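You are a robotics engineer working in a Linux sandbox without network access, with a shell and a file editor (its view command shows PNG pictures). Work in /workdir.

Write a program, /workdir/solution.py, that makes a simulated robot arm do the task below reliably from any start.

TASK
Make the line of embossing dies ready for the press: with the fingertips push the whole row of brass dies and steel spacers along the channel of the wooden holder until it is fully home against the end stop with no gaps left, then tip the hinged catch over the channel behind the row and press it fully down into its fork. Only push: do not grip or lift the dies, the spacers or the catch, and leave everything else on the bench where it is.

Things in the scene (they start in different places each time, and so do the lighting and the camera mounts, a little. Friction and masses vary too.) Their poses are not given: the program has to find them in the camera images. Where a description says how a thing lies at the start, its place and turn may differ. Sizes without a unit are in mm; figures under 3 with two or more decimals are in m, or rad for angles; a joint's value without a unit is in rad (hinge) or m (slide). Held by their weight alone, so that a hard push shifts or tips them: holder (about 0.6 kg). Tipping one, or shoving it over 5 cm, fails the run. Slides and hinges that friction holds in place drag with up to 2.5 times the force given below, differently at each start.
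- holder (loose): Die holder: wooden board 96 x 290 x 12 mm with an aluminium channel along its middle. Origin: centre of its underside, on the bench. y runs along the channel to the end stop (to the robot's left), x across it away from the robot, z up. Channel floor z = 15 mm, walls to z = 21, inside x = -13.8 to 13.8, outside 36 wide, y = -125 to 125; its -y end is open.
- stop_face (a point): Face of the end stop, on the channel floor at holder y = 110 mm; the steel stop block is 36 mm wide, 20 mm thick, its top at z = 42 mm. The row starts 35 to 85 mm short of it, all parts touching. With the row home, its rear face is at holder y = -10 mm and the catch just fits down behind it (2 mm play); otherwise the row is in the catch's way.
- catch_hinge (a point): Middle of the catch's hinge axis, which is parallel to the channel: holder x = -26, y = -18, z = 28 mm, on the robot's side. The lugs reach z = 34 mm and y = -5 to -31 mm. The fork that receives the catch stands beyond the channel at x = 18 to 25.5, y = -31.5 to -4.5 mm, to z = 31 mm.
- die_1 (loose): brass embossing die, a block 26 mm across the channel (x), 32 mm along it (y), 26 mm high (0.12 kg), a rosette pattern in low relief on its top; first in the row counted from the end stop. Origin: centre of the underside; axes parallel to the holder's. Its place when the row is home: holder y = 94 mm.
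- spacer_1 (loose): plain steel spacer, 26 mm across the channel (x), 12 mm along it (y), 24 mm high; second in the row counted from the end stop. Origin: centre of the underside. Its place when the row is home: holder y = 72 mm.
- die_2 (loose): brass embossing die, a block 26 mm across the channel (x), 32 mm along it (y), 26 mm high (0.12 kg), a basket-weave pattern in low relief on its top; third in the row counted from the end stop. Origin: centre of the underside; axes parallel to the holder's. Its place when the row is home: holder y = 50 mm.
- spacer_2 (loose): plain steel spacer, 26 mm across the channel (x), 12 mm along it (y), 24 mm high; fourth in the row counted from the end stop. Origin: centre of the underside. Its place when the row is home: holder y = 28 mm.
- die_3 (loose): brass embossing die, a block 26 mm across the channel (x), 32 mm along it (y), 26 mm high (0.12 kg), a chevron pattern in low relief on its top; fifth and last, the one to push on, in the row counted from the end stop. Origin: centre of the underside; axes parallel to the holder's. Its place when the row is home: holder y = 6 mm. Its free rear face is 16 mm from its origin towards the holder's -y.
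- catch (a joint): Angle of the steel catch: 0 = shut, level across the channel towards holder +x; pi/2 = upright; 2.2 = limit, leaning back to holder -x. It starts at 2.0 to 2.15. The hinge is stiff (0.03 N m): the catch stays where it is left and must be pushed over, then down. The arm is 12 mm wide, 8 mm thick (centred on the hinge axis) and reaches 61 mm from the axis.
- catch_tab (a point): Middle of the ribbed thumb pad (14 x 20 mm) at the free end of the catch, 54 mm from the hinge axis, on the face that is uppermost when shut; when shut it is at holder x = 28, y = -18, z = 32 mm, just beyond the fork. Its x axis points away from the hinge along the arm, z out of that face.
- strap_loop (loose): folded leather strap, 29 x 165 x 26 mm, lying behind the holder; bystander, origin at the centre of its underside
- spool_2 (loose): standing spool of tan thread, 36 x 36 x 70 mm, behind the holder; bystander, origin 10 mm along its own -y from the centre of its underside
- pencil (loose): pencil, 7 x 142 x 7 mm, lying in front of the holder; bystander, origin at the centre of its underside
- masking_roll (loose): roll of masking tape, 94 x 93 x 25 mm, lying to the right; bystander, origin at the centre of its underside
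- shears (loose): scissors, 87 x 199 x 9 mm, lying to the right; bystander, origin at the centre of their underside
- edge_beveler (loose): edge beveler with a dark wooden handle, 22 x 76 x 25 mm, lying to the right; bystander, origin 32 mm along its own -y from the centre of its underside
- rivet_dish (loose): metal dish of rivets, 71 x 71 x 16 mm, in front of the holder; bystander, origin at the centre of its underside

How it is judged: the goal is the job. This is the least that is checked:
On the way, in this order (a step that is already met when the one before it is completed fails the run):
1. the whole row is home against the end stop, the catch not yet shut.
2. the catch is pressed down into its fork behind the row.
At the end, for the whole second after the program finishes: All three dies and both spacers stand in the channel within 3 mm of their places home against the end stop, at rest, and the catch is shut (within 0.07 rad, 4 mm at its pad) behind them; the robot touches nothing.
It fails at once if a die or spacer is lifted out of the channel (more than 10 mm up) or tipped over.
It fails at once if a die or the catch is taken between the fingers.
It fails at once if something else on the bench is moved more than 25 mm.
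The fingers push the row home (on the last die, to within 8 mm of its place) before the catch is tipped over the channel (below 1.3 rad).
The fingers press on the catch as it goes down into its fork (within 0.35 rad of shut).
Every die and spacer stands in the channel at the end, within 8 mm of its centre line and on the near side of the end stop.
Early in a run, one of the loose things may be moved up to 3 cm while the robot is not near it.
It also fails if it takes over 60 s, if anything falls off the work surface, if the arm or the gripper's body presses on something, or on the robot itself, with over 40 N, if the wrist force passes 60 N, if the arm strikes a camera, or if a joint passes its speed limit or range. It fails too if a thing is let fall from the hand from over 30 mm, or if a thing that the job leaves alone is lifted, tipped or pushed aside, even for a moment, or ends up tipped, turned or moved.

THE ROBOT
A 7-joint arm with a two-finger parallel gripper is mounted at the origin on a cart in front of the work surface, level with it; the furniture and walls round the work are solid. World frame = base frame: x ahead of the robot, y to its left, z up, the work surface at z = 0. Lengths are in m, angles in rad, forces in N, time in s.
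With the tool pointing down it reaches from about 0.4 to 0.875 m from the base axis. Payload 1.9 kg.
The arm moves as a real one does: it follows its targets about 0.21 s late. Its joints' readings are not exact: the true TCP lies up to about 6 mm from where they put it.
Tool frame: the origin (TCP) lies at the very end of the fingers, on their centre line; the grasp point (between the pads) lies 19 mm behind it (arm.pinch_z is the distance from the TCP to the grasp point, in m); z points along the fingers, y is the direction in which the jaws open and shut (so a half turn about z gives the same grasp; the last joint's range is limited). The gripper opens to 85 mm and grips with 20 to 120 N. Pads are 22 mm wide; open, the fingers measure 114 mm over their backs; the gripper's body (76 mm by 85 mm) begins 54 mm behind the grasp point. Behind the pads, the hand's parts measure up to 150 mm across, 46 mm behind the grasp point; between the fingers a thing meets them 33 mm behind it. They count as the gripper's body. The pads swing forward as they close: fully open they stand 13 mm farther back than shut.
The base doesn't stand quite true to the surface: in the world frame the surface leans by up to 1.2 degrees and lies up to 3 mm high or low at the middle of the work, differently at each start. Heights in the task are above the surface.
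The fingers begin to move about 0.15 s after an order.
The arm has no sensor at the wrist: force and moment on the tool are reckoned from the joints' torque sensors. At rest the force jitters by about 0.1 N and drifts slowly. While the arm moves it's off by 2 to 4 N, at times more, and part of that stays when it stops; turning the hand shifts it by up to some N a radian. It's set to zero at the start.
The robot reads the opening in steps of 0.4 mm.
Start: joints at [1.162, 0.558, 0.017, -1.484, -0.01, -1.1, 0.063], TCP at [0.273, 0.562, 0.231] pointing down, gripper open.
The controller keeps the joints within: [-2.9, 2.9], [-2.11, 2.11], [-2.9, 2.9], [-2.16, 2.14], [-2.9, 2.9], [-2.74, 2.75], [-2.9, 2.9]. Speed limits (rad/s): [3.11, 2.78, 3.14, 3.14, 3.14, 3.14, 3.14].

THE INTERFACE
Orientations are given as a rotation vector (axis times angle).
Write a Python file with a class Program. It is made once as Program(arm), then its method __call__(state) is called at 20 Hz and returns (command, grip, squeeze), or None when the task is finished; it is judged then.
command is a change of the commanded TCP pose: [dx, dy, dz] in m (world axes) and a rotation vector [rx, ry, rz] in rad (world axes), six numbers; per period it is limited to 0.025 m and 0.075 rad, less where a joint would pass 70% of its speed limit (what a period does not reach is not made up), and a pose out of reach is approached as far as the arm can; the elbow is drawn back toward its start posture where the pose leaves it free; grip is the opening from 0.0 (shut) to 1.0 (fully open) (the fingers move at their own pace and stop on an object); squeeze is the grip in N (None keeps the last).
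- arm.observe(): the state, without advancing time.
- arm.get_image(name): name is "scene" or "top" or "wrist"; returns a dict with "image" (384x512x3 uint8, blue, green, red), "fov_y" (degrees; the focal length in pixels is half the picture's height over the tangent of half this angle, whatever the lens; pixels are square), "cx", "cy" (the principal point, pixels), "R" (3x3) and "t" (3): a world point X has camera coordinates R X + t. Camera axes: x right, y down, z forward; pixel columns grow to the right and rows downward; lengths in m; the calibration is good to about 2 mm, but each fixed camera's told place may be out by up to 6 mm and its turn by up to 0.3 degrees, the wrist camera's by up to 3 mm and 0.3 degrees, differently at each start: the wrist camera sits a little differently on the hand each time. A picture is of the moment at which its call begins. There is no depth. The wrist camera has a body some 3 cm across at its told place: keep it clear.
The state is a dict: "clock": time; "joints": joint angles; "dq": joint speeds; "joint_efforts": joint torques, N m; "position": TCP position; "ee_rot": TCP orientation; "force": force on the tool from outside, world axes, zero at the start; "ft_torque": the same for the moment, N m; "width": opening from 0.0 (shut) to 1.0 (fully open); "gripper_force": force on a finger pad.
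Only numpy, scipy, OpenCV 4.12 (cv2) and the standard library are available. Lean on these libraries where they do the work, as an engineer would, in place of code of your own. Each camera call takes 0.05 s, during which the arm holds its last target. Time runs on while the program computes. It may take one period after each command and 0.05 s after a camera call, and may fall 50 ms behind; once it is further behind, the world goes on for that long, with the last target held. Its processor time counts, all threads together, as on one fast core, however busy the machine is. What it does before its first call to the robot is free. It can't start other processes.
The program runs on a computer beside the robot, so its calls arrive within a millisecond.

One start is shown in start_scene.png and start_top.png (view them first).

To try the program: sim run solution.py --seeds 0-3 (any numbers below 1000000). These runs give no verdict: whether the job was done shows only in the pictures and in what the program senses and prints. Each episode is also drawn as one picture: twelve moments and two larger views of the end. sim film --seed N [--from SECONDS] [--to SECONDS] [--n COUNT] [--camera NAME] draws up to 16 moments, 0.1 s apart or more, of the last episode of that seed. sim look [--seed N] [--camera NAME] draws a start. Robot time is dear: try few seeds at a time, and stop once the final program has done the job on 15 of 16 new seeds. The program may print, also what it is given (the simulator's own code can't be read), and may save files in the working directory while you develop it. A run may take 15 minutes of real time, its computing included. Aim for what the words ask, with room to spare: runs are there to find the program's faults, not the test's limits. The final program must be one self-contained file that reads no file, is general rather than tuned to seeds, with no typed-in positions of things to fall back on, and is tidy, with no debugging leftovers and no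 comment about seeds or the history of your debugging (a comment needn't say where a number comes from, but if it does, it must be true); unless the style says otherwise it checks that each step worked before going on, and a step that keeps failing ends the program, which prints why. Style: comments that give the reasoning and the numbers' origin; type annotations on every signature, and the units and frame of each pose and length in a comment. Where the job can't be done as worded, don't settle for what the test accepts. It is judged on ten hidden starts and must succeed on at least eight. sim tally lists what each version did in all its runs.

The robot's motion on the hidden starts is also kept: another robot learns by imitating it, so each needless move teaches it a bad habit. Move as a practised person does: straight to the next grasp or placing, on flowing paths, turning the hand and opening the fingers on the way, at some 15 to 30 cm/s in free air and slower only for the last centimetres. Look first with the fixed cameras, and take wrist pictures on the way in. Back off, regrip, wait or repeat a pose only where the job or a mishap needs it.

View /workdir/start_scene.png

View /workdir/start_top.png

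```bash
cd /workdir; ls -la; sim --help; sim run --help; sim look --help; sim film --help; python -V; nproc
```

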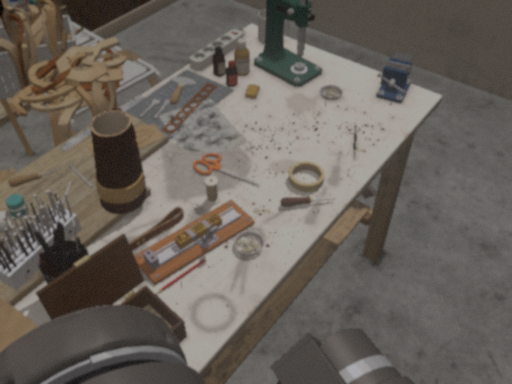

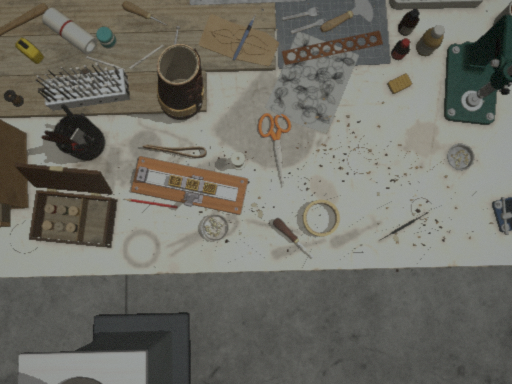

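```text
total 604
drwxr-xr-x  3 agent agent   4096 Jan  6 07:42 .
drwxr-xr-x 23 root  root    4096 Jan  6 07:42 ..
drwxr-xr-x  2 agent agent   4096 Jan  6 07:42 pics
-rw-r--r--  1 agent agent 305121 Jan  1  1970 start_scene.png
-rw-r--r--  1 agent agent 298163 Jan  1  1970 start_top.png
usage: sim [-h] {run,look,film,tally} ...

positional arguments:
  {run,look,film,tally}

options:
  -h, --help            show this help message and exit
usage: sim run [-h] [--seeds SEEDS] [--film] program

positional arguments:
  program

options:
  -h, --help     show this help message and exit
  --seeds SEEDS
  --film
usage: sim look [-h] [--seed SEED] [--camera CAMERA]

options:
  -h, --help       show this help message and exit
  --seed SEED
  --camera CAMERA
usage: sim film [-h] [--seed SEED] [--from START] [--to STOP] [--n N]
                [--camera CAMERA]

options:
  -h, --help       show this help message and exit
  --seed SEED
  --from START
  --to STOP
  --n N
  --camera CAMERA
Python 3.13.15
4
```

```bash
cd /workdir; ls pics; mkdir -p d; cat > probe.py <<'E'
import numpy as np, cv2, pickle, time, os
class Program:
    def __init__(s, arm):
        s.arm=arm
        st=arm.observe()
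        ims={n:arm.get_image(n) for n in ('top','scene','wrist')}
        k=len([f for f in os.listdir('d') if f.startswith('s')])
        pickle.dump((st,ims),open(f'd/s{k}.pkl','wb'))
        np.set_printoptions(precision=4,suppress=True)
        if k==0:
            print(st, arm.pinch_z, [a for a in dir(arm) if a[0]!='_'])
            for n,i in ims.items(): print(n,{a:b for a,b in i.items() if a!='image'}, -np.array(i['R']).T@i['t'])
    def __call__(s,st): return None
E
sim run probe.py --seeds 0-7; ls d pics; python -c "import cv2,scipy;print(cv2.__version__,scipy.__version__)"
```

```text
seed 0: ran (1.45 s)
  peaks (forces smoothed over 0.04 s; joint_speed as a share of its limit): {'wrist_N': 0.02, 'joint_speed': 0.0}
seed 1: ran (1.45 s)
  peaks (forces smoothed over 0.04 s; joint_speed as a share of its limit): {'wrist_N': 0.03, 'joint_speed': 0.0}
seed 2: ran (1.45 s)
  peaks (forces smoothed over 0.04 s; joint_speed as a share of its limit): {'wrist_N': 0.03, 'joint_speed': 0.0}
  printed:
    {'clock': 0.0, 'joints': array([ 1.1622,  0.5589,  0.0174, -1.4848, -0.0102, -1.0996,  0.0626]), 'dq': array([ 0.0019,  0.0011,  0.0018, -0.0026,  0.0015,  0.0013,  0.0003]), 'joint_efforts': array([  0.0214, -51.1643,  -2.4922,  19.5356,  -0.7105,  -0.0438,
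            -0.0009]), 'position': array([0.2727, 0.562 , 0.2304]), 'ee_rot': array([ 2.6618,  1.667 , -0.0022]), 'force': array([0., 0., 0.]), 'ft_torque': array([ 0.0012,  0.0063, -0.0034]), 'gripper_force': 0.0, 'width': 0.9990632318501171} 0.0187 ['PlanningError', 'get_image', 'observe', 'pinch_z']
    top {'fov_y': 39.269080014432134, 'cx': 254.25929208691468, 'cy': 185.63667386885467, 'R': array([[-0.0293, -0.9994, -0.0198],
           [-0.994 ,  0.0312, -0.1049],
           [ 0.1054,  0.0166, -0.9943]]), 't': array([-0.4222,  0.5463,  1.3636])} [ 0.3869 -0.4615  1.4048]
    scene {'fov_y': 38.86020325204078, 'cx': 249.38953065149587, 'cy': 192.7023506649713, 'R': array([[-0.7947, -0.607 , -0.0103],
           [-0.4286,  0.573 , -0.6985],
           [ 0.4299, -0.5507, -0.7155]]), 't': array([0.1425, 0.5294, 0.9183])} [-0.0546  0.2888  1.0284]
    wrist {'fov_y': 61.64208214088582, 'cx': 255.65841600625487, 'cy': 189.5837128210448, 'R': array([[ 0.8994, -0.4372, -0.0006],
           [-0.4216, -0.8676,  0.2637],
           [-0.1158, -0.2369, -0.9646]]), 't': array([-0.0056,  0.5683,  0.5421])} [0.3074 0.619  0.3731]
seed 3: ran (1.45 s)
  peaks (forces smoothed over 0.04 s; joint_speed as a share of its limit): {'wrist_N': 0.02, 'joint_speed': 0.0}
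seed 4: ran (1.45 s)
  peaks (forces smoothed over 0.04 s; joint_speed as a share of its limit): {'wrist_N': 0.02, 'joint_speed': 0.0}
seed 5: ran (1.45 s)
  peaks (forces smoothed over 0.04 s; joint_speed as a share of its limit): {'wrist_N': 0.02, 'joint_speed': 0.0}
seed 6: ran (1.45 s)
  peaks (forces smoothed over 0.04 s; joint_speed as a share of its limit): {'wrist_N': 0.02, 'joint_speed': 0.0}
seed 7: ran (1.45 s)
  peaks (forces smoothed over 0.04 s; joint_speed as a share of its limit): {'wrist_N': 0.21, 'joint_speed': 0.0}
8 run
d:
s0.pkl
s1.pkl
s2.pkl
s3.pkl
s4.pkl
s5.pkl
s6.pkl
s7.pkl

pics:
4.12.0 1.16.1
```

```bash
cd /workdir; cat > v.py <<'E'
import pickle,numpy as np,cv2
from scipy.spatial.transform import Rotation as Ro
np.set_printoptions(precision=4,suppress=True)
T=[];S=[];W=[]
for k in range(8):
    st,im=pickle.load(open(f'd/s{k}.pkl','rb'))
    T.append(im['top']['image']);S.append(im['scene']['image']);W.append(im['wrist']['image'])
    for n in im:
        i=im[n];print(k,n,round(i['fov_y'],2),round(i['cx'],1),round(i['cy'],1),-i['R'].T@i['t'],i['R'][2])
    Re=Ro.from_rotvec(st['ee_rot']).as_matrix();i=im['wrist']
    print('  cam in tool',Re.T@(-i['R'].T@i['t']-st['position']),(Re.T@i['R'].T).ravel())
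print(Re)
for n,L in (('T',T),('S',S),('W',W)):
    cv2.imwrite(f'd/{n}.png',np.vstack([np.hstack(L[i:i+3]) for i in (0,3)]+[np.hstack(L[6:]+[L[0]*0])]))
E
python v.py
```

View /workdir/d/T.png

View /workdir/d/S.png

View /workdir/d/W.png

```text
0 top 39.27 254.3 185.6 [ 0.3869 -0.4615  1.4048] [ 0.1054  0.0166 -0.9943]
0 scene 38.86 249.4 192.7 [-0.0546  0.2888  1.0284] [ 0.4299 -0.5507 -0.7155]
0 wrist 61.64 255.7 189.6 [0.3074 0.619  0.3731] [-0.1158 -0.2369 -0.9646]
  cam in tool [ 0.0662  0.0064 -0.1428] [-0.0007 -0.965  -0.2621  1.     -0.0006 -0.0007  0.0005 -0.2621  0.965 ]
1 top 39.27 254.3 185.6 [ 0.3794 -0.4505  1.3958] [ 0.108   0.0083 -0.9941]
1 scene 38.86 249.4 192.7 [-0.0617  0.3089  1.0154] [ 0.4441 -0.5562 -0.7024]
1 wrist 61.64 255.7 189.6 [0.3075 0.619  0.3731] [-0.1158 -0.2369 -0.9646]
  cam in tool [ 0.0662  0.0064 -0.1428] [-0.0007 -0.965  -0.2621  1.     -0.0006 -0.0007  0.0005 -0.2621  0.965 ]
2 top 39.27 254.3 185.6 [ 0.4063 -0.4392  1.3845] [ 0.1048  0.0095 -0.9944]
2 scene 38.86 249.4 192.7 [-0.046   0.292   1.0233] [ 0.4171 -0.5622 -0.7141]
2 wrist 61.64 255.7 189.6 [0.3074 0.619  0.3731] [-0.1158 -0.2369 -0.9646]
  cam in tool [ 0.0662  0.0064 -0.1428] [-0.0007 -0.965  -0.2621  1.     -0.0006 -0.0007  0.0005 -0.2621  0.965 ]
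3 top 39.27 254.3 185.6 [ 0.4284 -0.433   1.3789] [ 0.0641 -0.0077 -0.9979]
3 scene 38.86 249.4 192.7 [-0.0133  0.3229  1.0231] [ 0.4248 -0.5568 -0.7138]
3 wrist 61.64 255.7 189.6 [0.3074 0.619  0.3731] [-0.1158 -0.2369 -0.9646]
  cam in tool [ 0.0662  0.0064 -0.1428] [-0.0007 -0.965  -0.2621  1.     -0.0006 -0.0007  0.0005 -0.2621  0.965 ]
4 top 39.27 254.3 185.6 [ 0.41   -0.4597  1.4089] [ 0.0848  0.0081 -0.9964]
4 scene 38.86 249.4 192.7 [-0.0137  0.3276  1.0505] [ 0.4174 -0.565  -0.7117]
4 wrist 61.64 255.7 189.6 [0.3074 0.619  0.3731] [-0.1158 -0.2369 -0.9646]
  cam in tool [ 0.0662  0.0064 -0.1428] [-0.0007 -0.965  -0.2621  1.     -0.0006 -0.0007  0.0005 -0.2621  0.965 ]
5 top 39.27 254.3 185.6 [ 0.3827 -0.4602  1.4029] [ 0.1126  0.013  -0.9936]
5 scene 38.86 249.4 192.7 [-0.0391  0.3135  1.0259] [ 0.4469 -0.5579 -0.6993]
5 wrist 61.64 255.7 189.6 [0.3074 0.619  0.3731] [-0.1158 -0.2369 -0.9646]
  cam in tool [ 0.0662  0.0064 -0.1428] [-0.0007 -0.965  -0.2621  1.     -0.0006 -0.0007  0.0005 -0.2621  0.965 ]
6 top 39.27 254.3 185.6 [ 0.4239 -0.4315  1.3781] [ 0.0955 -0.0123 -0.9954]
6 scene 38.86 249.4 192.7 [-0.0227  0.3292  1.0434] [ 0.4137 -0.5654 -0.7135]
6 wrist 61.64 255.7 189.6 [0.3074 0.619  0.3731] [-0.1158 -0.2369 -0.9646]
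  cam in tool [ 0.0662  0.0064 -0.1428] [-0.0007 -0.965  -0.2621  1.     -0.0006 -0.0007  0.0005 -0.2621  0.965 ]
7 top 39.27 254.3 185.6 [ 0.394  -0.4479  1.3741] [ 0.0967 -0.0111 -0.9952]
7 scene 38.86 249.4 192.7 [-0.0698  0.2936  1.017 ] [ 0.4543 -0.5612 -0.6919]
7 wrist 61.64 255.7 189.6 [0.3074 0.619  0.3737] [-0.1155 -0.2362 -0.9648]
  cam in tool [ 0.0662  0.0064 -0.1434] [-0.0007 -0.9652 -0.2613  1.     -0.0005 -0.0007  0.0006 -0.2613  0.9652]
[[ 0.4366  0.8997 -0.0007]
 [ 0.8997 -0.4366 -0.0014]
 [-0.0016 -0.     -1.    ]]
```

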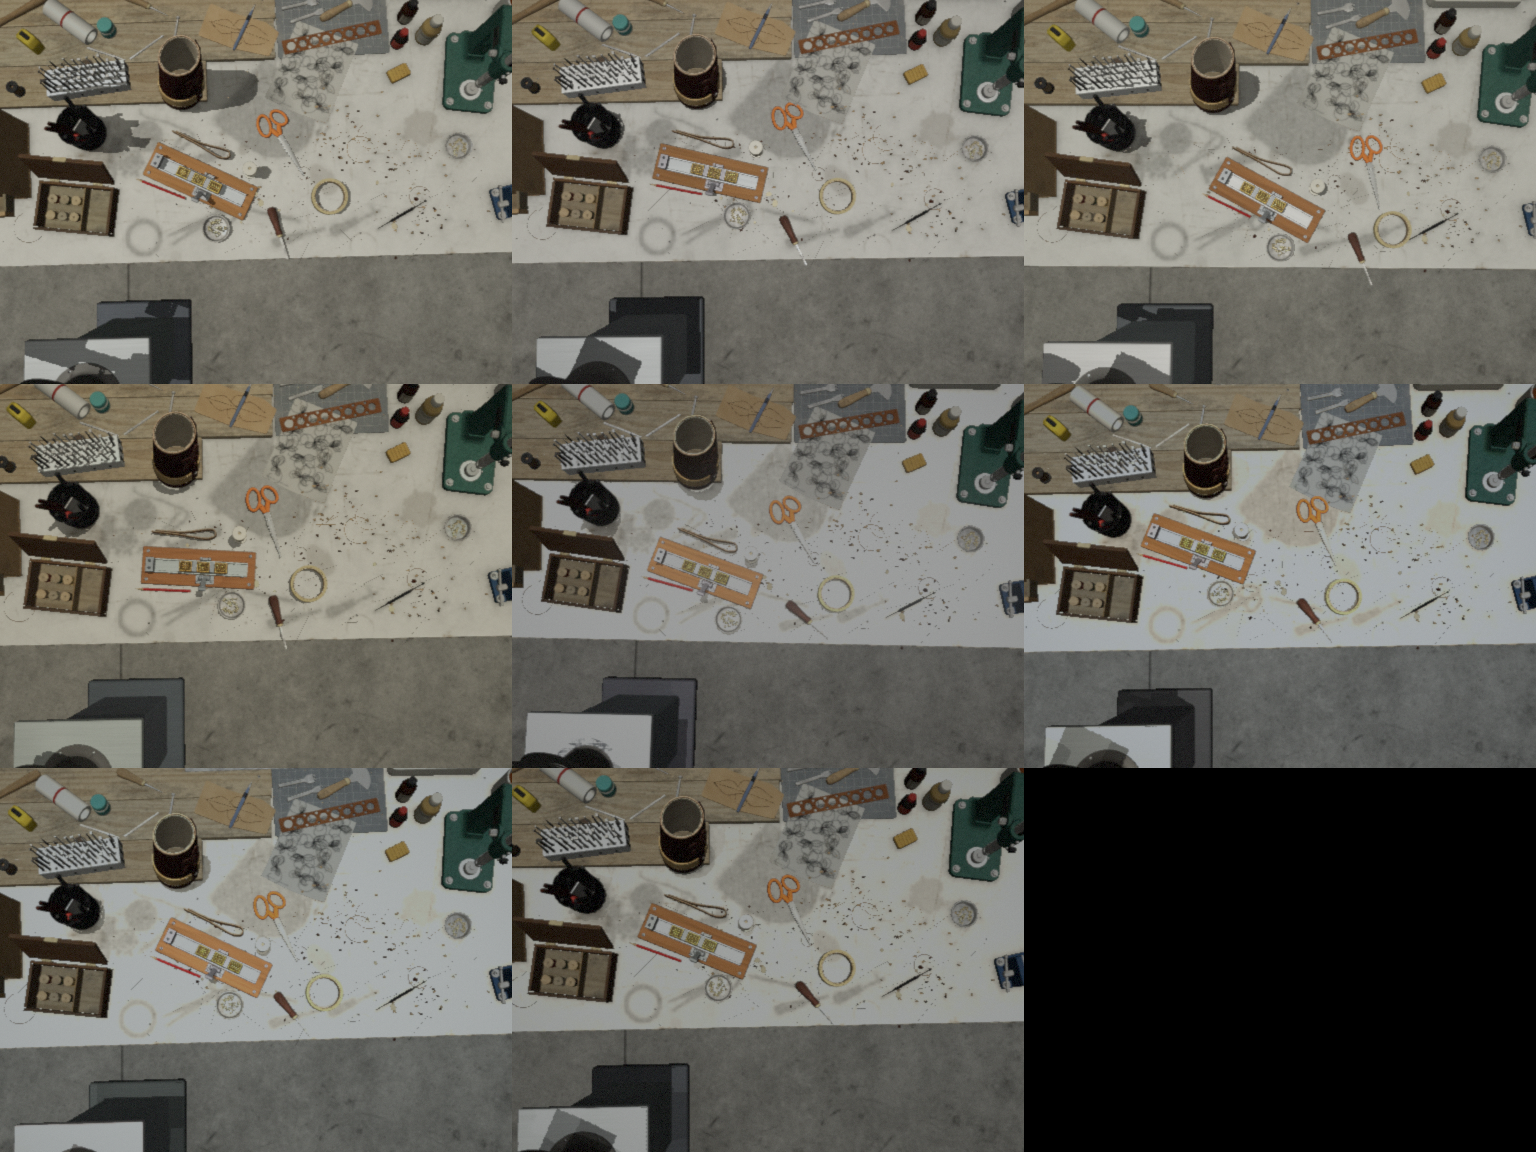

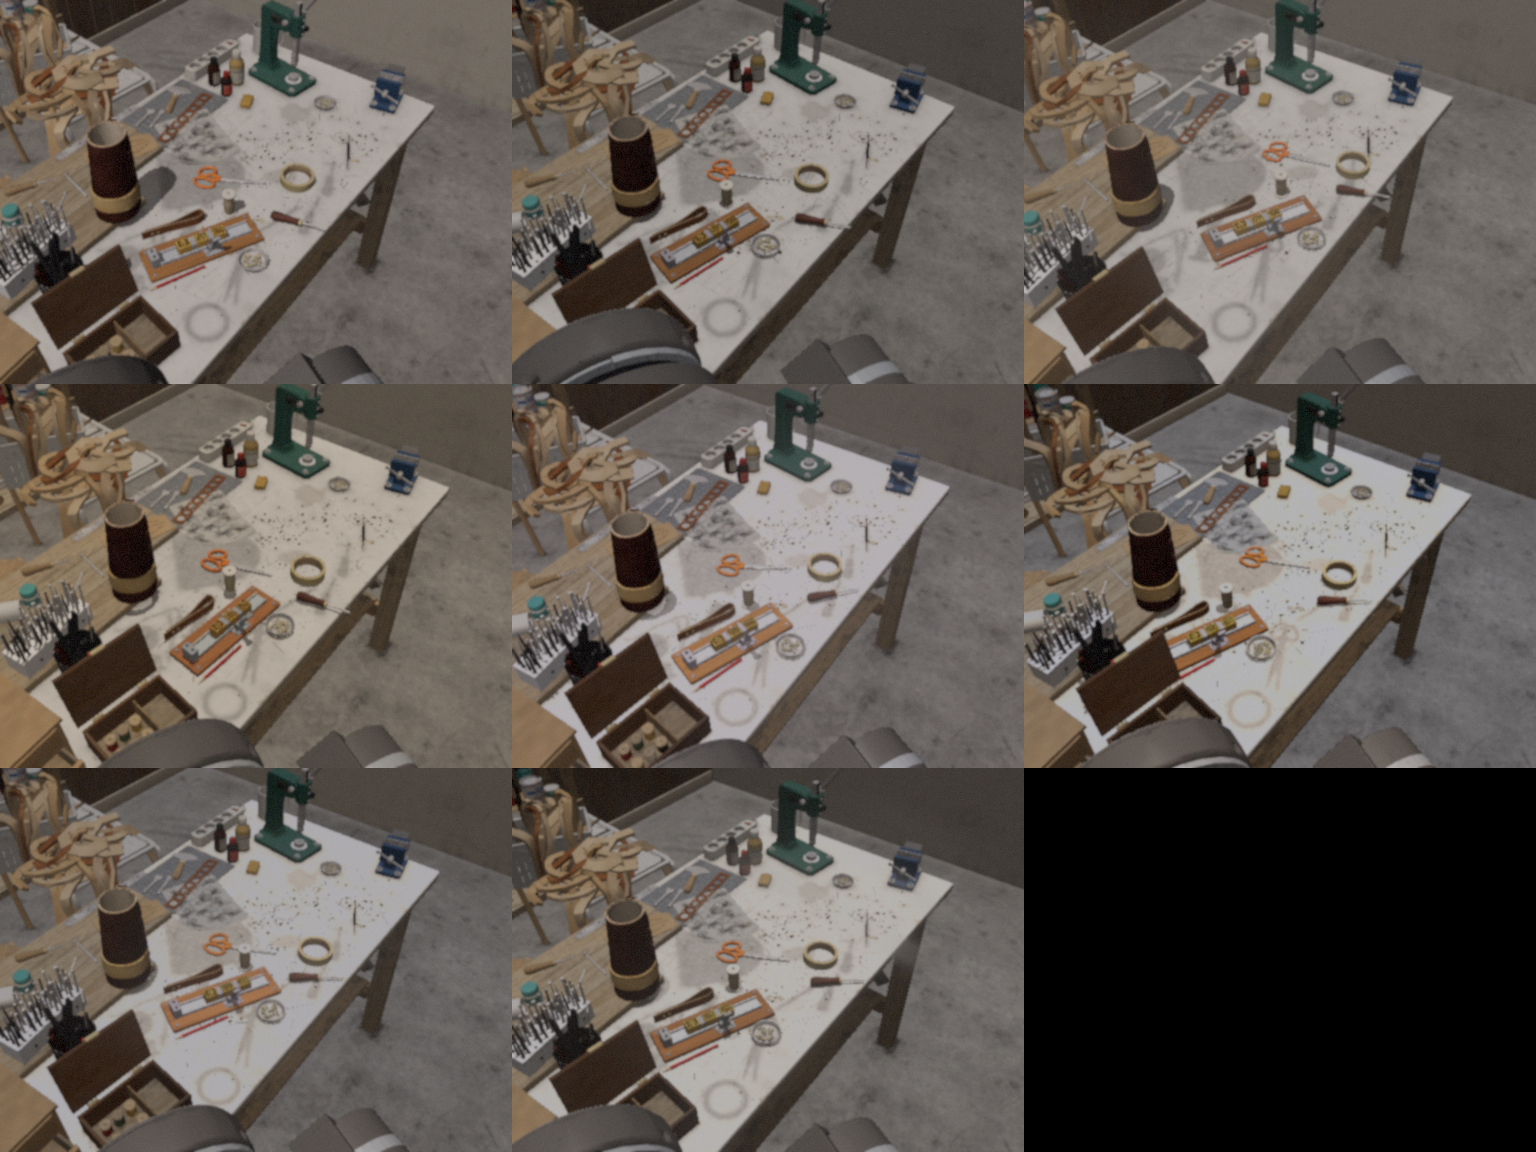

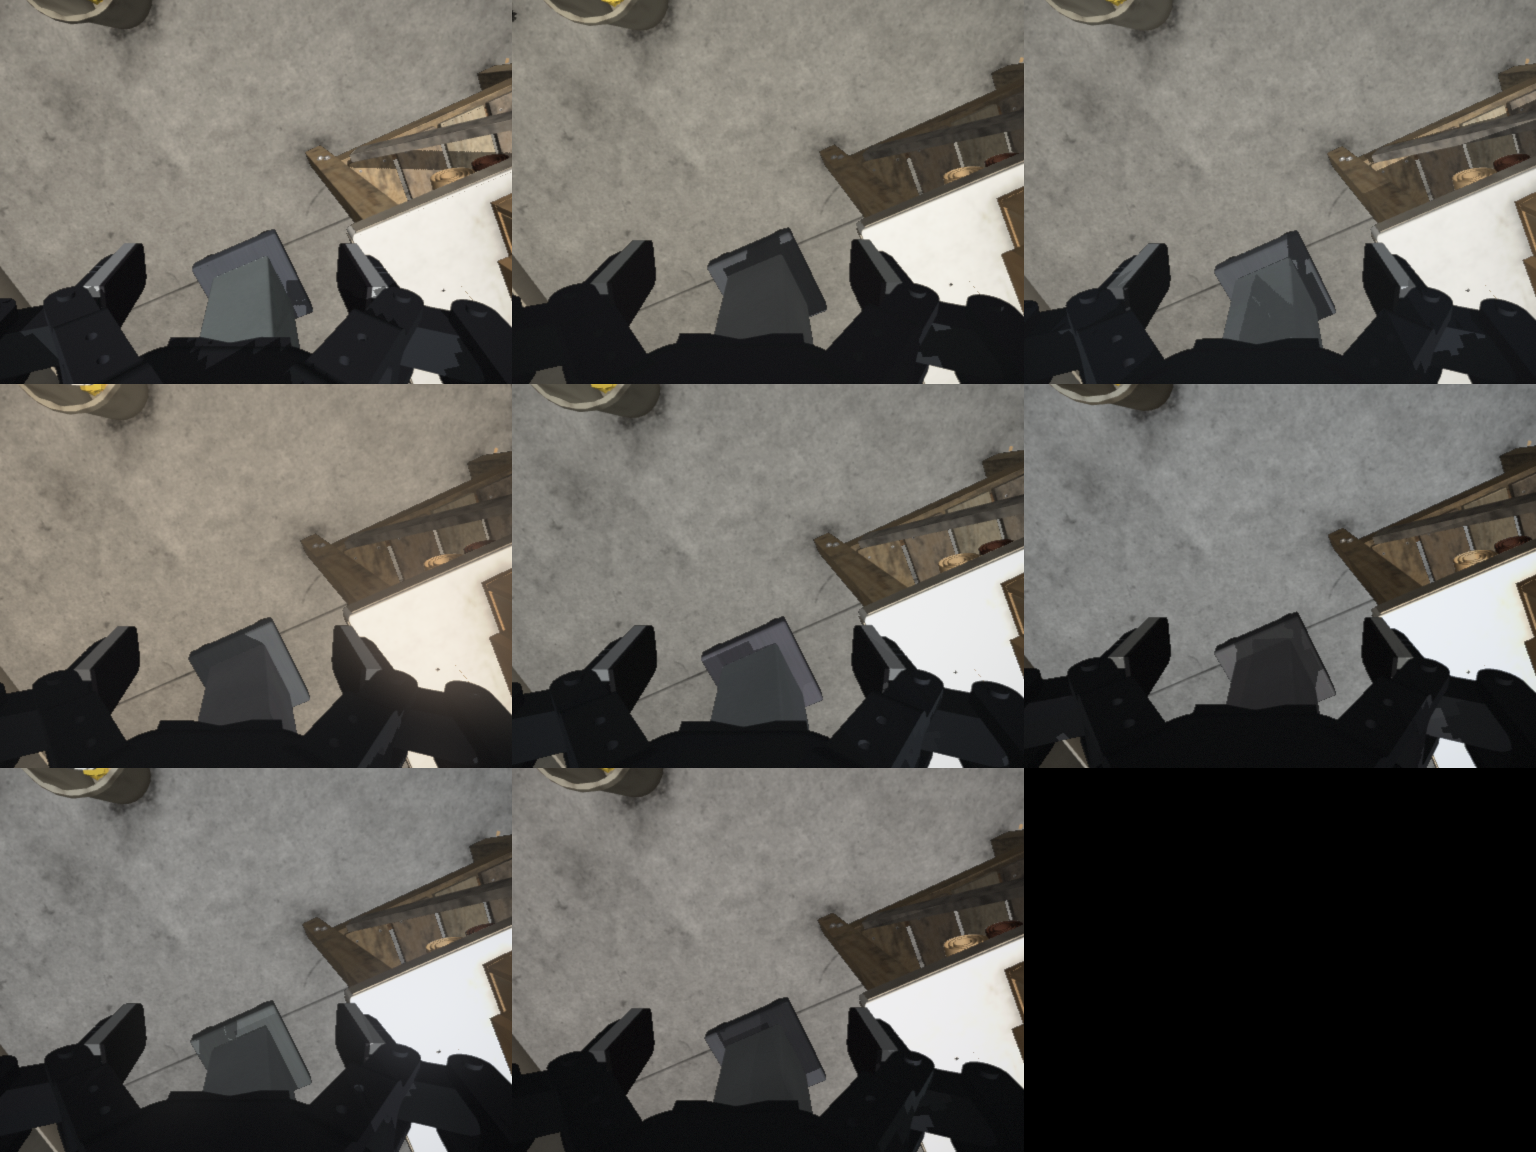

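```bash
cd /workdir; cat > v2.py <<'E'
import pickle,numpy as np,cv2
L=[];M=[]
for k in (0,1,3,5):
    st,im=pickle.load(open(f'd/s{k}.pkl','rb'))
    L.append(cv2.resize(im['top']['image'][110:250,105:285],None,fx=4.4,fy=4.4,interpolation=cv2.INTER_CUBIC))
    M.append(cv2.resize(im['scene']['image'][170:310,120:300],None,fx=4.4,fy=4.4,interpolation=cv2.INTER_CUBIC))
for n,L in (('T',L),('S',M)): cv2.imwrite(f'd/{n}.png',np.vstack([np.hstack(L[:2]),np.hstack(L[2:])]))
E
python v2.py
```

View /workdir/d/T.png

View /workdir/d/S.png

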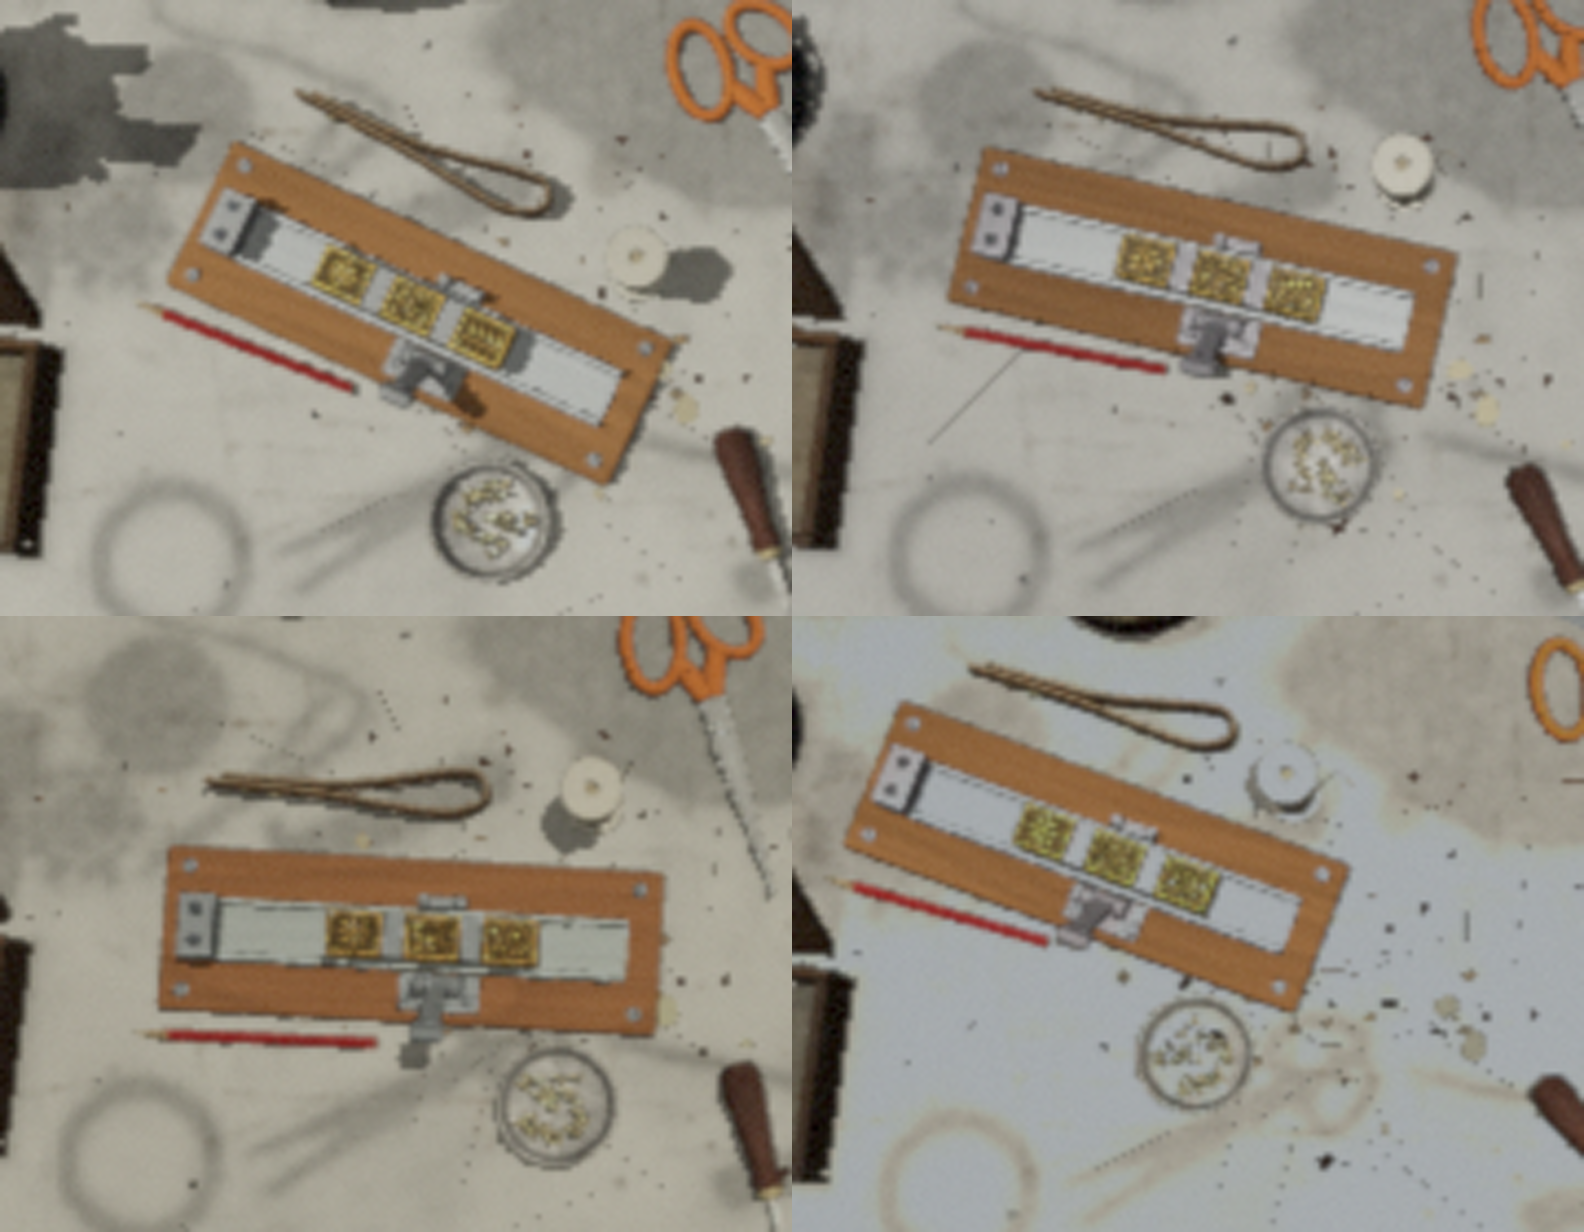

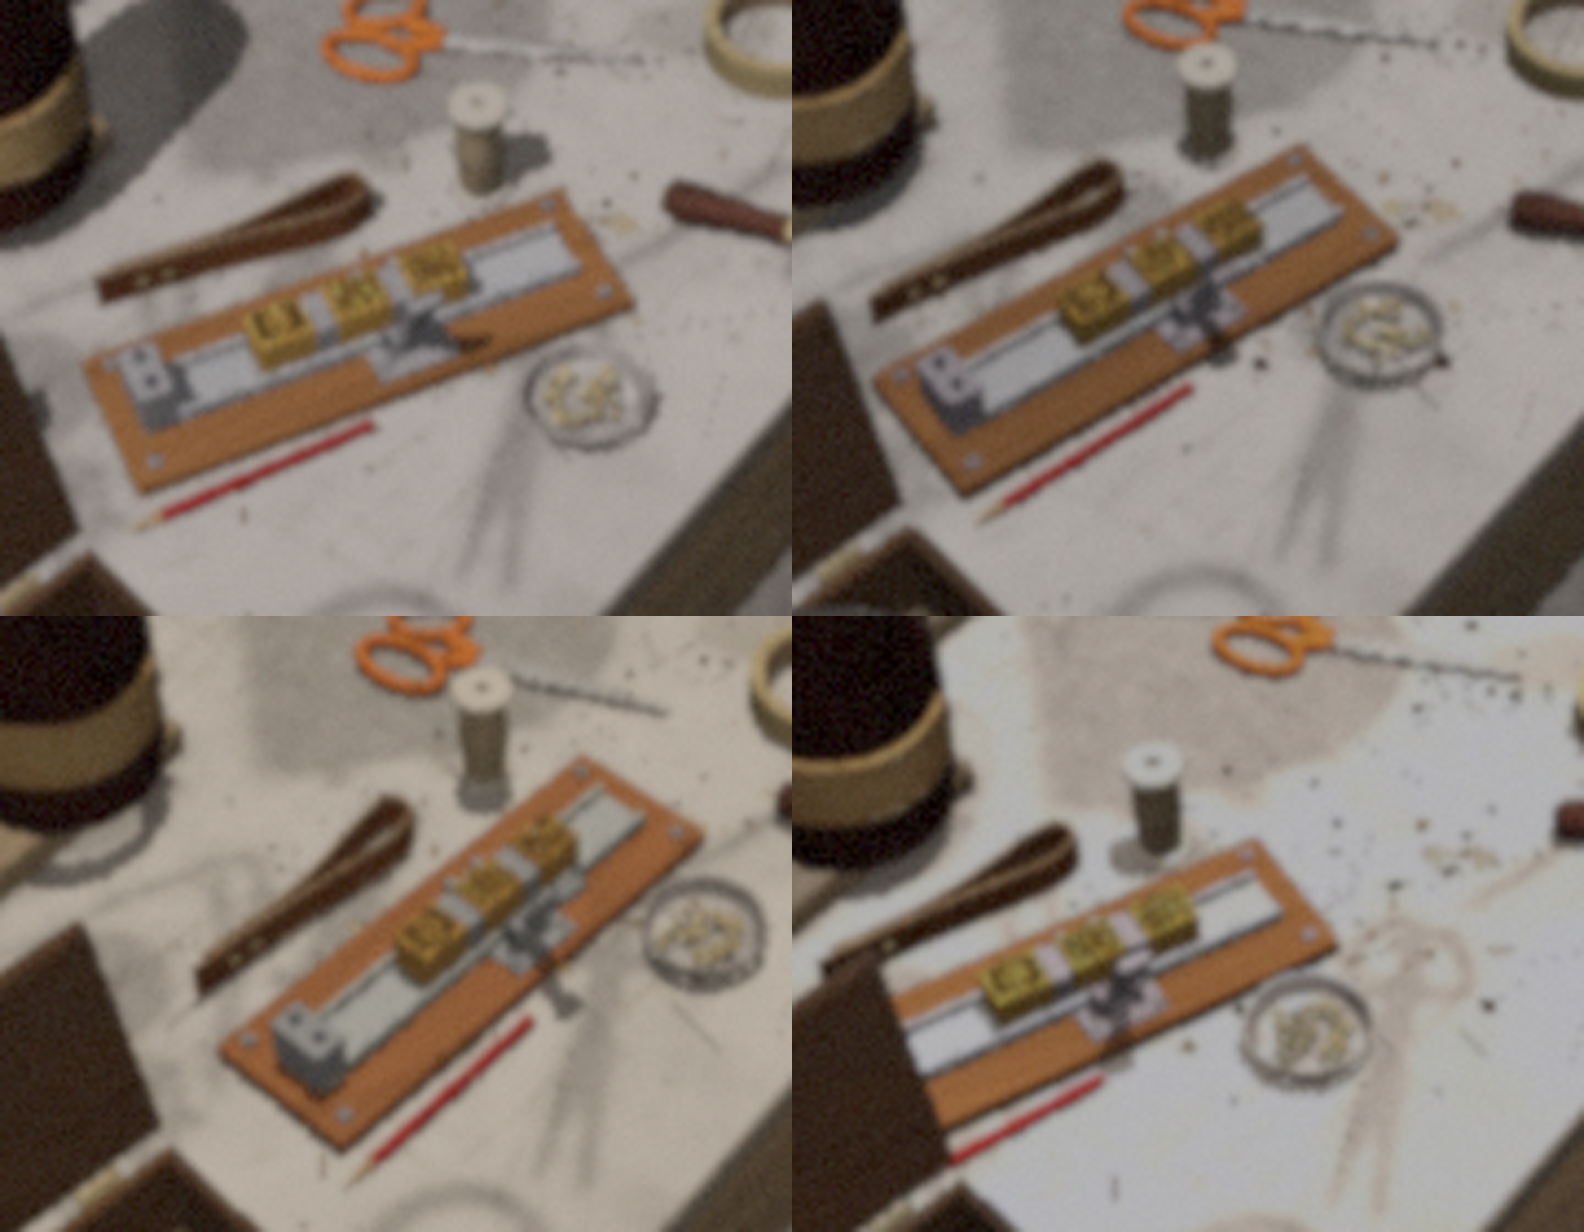

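```bash
cd /workdir; cat > v3.py <<'E'
import pickle,numpy as np,cv2
np.set_printoptions(precision=3,suppress=True)
def P(i,X):
    f=192/np.tan(np.radians(i['fov_y'])/2);c=X@i['R'].T+i['t'];return c[...,:2]/c[...,2:]*f+[i['cx'],i['cy']]
def ray(i,u):
    f=192/np.tan(np.radians(i['fov_y'])/2);d=i['R'].T@[(u[0]-i['cx'])/f,(u[1]-i['cy'])/f,1];return -i['R'].T@i['t'],d/np.linalg.norm(d)
def tri(a,b):
    A=sum(np.eye(3)-np.outer(d,d) for o,d in (a,b));B=sum((np.eye(3)-np.outer(d,d))@o for o,d in (a,b));return np.linalg.solve(A,B)
st,im=pickle.load(open('d/s0.pkl','rb'))
print('lid',tri(ray(im['top'],(106,163)),ray(im['scene'],(119,243))))
print('mug',tri(ray(im['top'],(179,53)),ray(im['scene'],(107,134))))
print('spool',tri(ray(im['top'],(250,168)),ray(im['scene'],(228,193))))
print('pens',tri(ray(im['top'],(64,98)),ray(im['scene'],(50,228))))
L=[]
for k in range(8):
    st,im=pickle.load(open(f'd/s{k}.pkl','rb'))
    I=im['top']['image'].astype(np.float32)+8
    b,g,r=cv2.split(np.log(I))
    o=np.hstack([I[90:260,100:330]/255,cv2.cvtColor((r-g)[90:260,100:330]*1.5,cv2.COLOR_GRAY2BGR),cv2.cvtColor((g-b)[90:260,100:330]*1.0,cv2.COLOR_GRAY2BGR)])
    L.append(o)
    h=cv2.cvtColor(im['top']['image'],cv2.COLOR_BGR2HSV)[140:230,140:260].reshape(-1,3)
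    w=h[(h[:,1]>110)&(h[:,0]<18)];br=h[(h[:,1]>110)&(h[:,0]>=18)&(h[:,0]<40)]
    print(k,np.percentile(w,[10,50,90],axis=0).T.ravel(),np.percentile(br,[10,50,90],axis=0).T.ravel(),np.median(h[h[:,1]<60],axis=0))
cv2.imwrite('d/T.png',np.hstack([np.vstack(L[:4]),np.vstack(L[4:])])*255)
E
python v3.py
```

View /workdir/d/T.png

```text
lid [ 0.582 -0.098  0.175]
mug [ 0.816 -0.283  0.222]
spool [ 0.575 -0.43   0.051]
pens [ 0.718 -0.022  0.204]
0 [ 14.  15.  15. 128. 141. 146. 137. 147. 152.] [ 20.   22.   23.  115.  125.  136.  107.3 129.  154. ] [ 25.  20. 172.]
1 [ 14.  15.  15. 126. 138. 143. 125. 133. 141.] [ 20.  21.  22. 112. 118. 129. 110. 128. 145.] [ 24.  14. 168.]
2 [ 13.  14.  15. 128. 138. 144. 127. 136. 143.] [ 20.   21.   23.  113.  122.  129.  112.6 133.  158. ] [ 27.  17. 168.]
3 [ 13.  13.  14. 133. 149. 155. 127. 136. 141.] [ 18.   19.   21.  118.6 139.  149.   89.6 111.  138. ] [ 24.  29. 157.]
4 [ 14.  15.  15. 116. 122. 127. 139. 145. 150.] [ 21.4  23.   24.6 111.  111.  113.6 108.6 124.  125.6] [ 30.   4. 153.]
5 [ 14.  14.  15. 132. 147. 152. 137. 143. 148.] [ 21.   24.   27.  113.  120.  129.  104.  118.  134.9] [ 83.  11. 170.]
6 [ 14.  15.  16. 127. 136. 140. 150. 160. 166.] [ 21.  24.  26. 113. 120. 130. 106. 118. 134.] [ 83.   7. 170.]
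7 [ 13.  14.  15. 134. 146. 153. 115. 121. 125.] [ 22.  24.  27. 113. 119. 128.  93. 105. 122.] [ 38.  11. 154.]
[ WARN:0@0.175] global loadsave.cpp:1063 imwrite_ Unsupported depth image for selected encoder is fallbacked to CV_8U.
```

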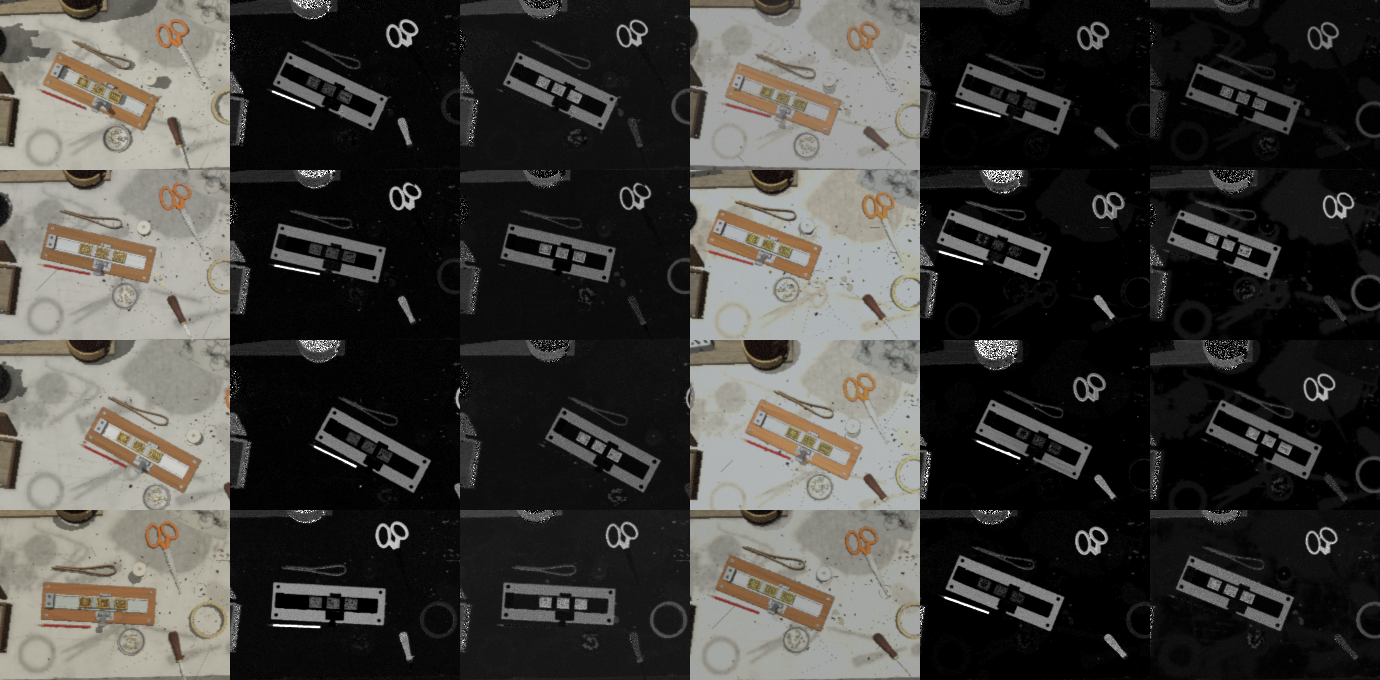

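```bash
cd /workdir; cat > probe2.py <<'E'
import numpy as np, cv2, pickle, time, os
from scipy.spatial.transform import Rotation as Ro
from scipy.interpolate import BSpline
def P(i,X):
    f=192/np.tan(np.radians(i['fov_y'])/2);c=X@i['R'].T+i['t'];return c[...,:2]/c[...,2:]*f+[i['cx'],i['cy']]
def back(i,u,z):
    f=192/np.tan(np.radians(i['fov_y'])/2);d=np.c_[(u-[i['cx'],i['cy']])/f,np.ones(len(u))]@i['R'];o=-i['R'].T@i['t'];return o+d*((z-o[2])/d[:,2:])
def find(i):
    b,g,r=cv2.split(np.log(i['image'].astype(np.float32)+8))
    m=((r-g>.25)&(g-b>.25)&(r>4.3)).astype(np.uint8)
    m=cv2.morphologyEx(m,cv2.MORPH_OPEN,np.ones((3,3)))
    best=None
    for c in cv2.findContours(m,cv2.RETR_EXTERNAL,cv2.CHAIN_APPROX_NONE)[0]:
        (x,y),(w,h),a=cv2.minAreaRect(back(i,c[:,0].astype(float),.012)[:,:2].astype(np.float32))
        if w>h:w,h,a=h,w,a+90
        e=abs(w-.096)+abs(h-.29)
        if best is None or e<best[0]:best=(e,x,y,np.radians((a+90)%180-90),w,h)
    return best
class Program:
    def __init__(s, arm):
        s.arm=arm;s.g=s.run();s.log=[];s.ims=[]
    def __call__(s,st):
        s.st=st;return next(s.g,None)
    def shot(s,n):
        st=s.arm.observe();i=s.arm.get_image(n);s.ims.append((n,st,i));return i
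    def run(s):
        e,x,y,a,w,h=find(s.shot('top'));print(e,x,y,a,w,h)
        Rh=Ro.from_euler('z',a);H=lambda p:Rh.apply(p)+[x,y,0]
        p=s.st['position'].copy();R=Ro.from_rotvec(s.st['ee_rot']);R0=R
        R1=Rh*Ro.from_matrix([[0,1,0],[1,0,0],[0,0,-1]])
        C=np.array([p,(p+H([0,-.1,.23]))/2,H([0,-.02,.25]),H([0,-.105,.2]),H([0,-.105,.06])])
        B=BSpline([0,0,0,0,.5,1,1,1,1],C,3)(np.linspace(0,1,400));L=np.r_[0,np.cumsum(np.linalg.norm(np.diff(B,axis=0),axis=1))]
        t0=s.st['clock'];T=5.5;k=0
        while s.st['clock']<t0+T+1.2:
            t=s.arm.observe()['clock']-t0
            if k%4==0 and t>2.3: s.shot('wrist')
            elif k%10==0: s.shot('top')
            k+=1
            t=s.arm.observe()['clock']-t0+.05
            u=.5-.5*np.cos(np.pi*min(1,t/T));q=np.array([np.interp(u*L[-1],L,B[:,j]) for j in range(3)])
            Q=Ro.from_rotvec((R1*R0.inv()).as_rotvec()*min(1,u*1.5))*R0
            d=q-p;d*=min(1,.0249/(np.linalg.norm(d)+1e-9));p=p+d
            dr=(Q*R.inv()).as_rotvec();R=Q
            s.log.append((s.st,p.copy(),R.as_rotvec(),t+t0-.05))
            yield np.r_[d,dr],0.,20
        s.shot('top');s.shot('scene')
        pickle.dump((s.log,s.ims,(x,y,a)),open(f'd/p_{x:.3f}_{y:.3f}.pkl','wb'))
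E
sim run probe2.py --seeds 0-3; ls d pics
```

```text
seed 0: ran (8.15 s)
  peaks (forces smoothed over 0.04 s; joint_speed as a share of its limit): {'wrist_N': 1.24, 'joint_speed': 0.32}
  printed:
    0.007253117918968183 0.5159823894500732 -0.3956618905067444 -0.4977768322479178 0.09242929518222809 0.2863175868988037
seed 1: ran (8.15 s)
  peaks (forces smoothed over 0.04 s; joint_speed as a share of its limit): {'wrist_N': 0.98, 'joint_speed': 0.33}
  printed:
    0.007202223002910596 0.524860680103302 -0.3005271553993225 -0.07753447302823992 0.09282491356134415 0.28597286343574524
seed 2: ran (8.15 s)
  peaks (forces smoothed over 0.04 s; joint_speed as a share of its limit): {'wrist_N': 0.95, 'joint_speed': 0.27}
  printed:
    0.004706122040748578 0.552301287651062 -0.29719799757003784 -0.46834237745787155 0.09331418573856354 0.28797969222068787
seed 3: ran (8.15 s)
  peaks (forces smoothed over 0.04 s; joint_speed as a share of its limit): {'wrist_N': 1.09, 'joint_speed': 0.29}
  printed:
    0.007551148593425733 0.5660667419433594 -0.2926272749900818 -0.24498259077973508 0.09197596460580826 0.286472886800766
seed 0 drawn, picture: /workdir/pics/film_12_0.png
seed 1 drawn, picture: /workdir/pics/film_12_1.png
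seed 2 drawn, picture: /workdir/pics/film_12_2.png
seed 3 drawn, picture: /workdir/pics/film_12_3.png
4 run
d:
S.png
T.png
W.png
p_0.516_-0.396.pkl
p_0.525_-0.301.pkl
p_0.552_-0.297.pkl
p_0.566_-0.293.pkl
s0.pkl
s1.pkl
s2.pkl
s3.pkl
s4.pkl
s5.pkl
s6.pkl
s7.pkl

pics:
film_12_0.png
film_12_1.png
film_12_2.png
film_12_3.png
```

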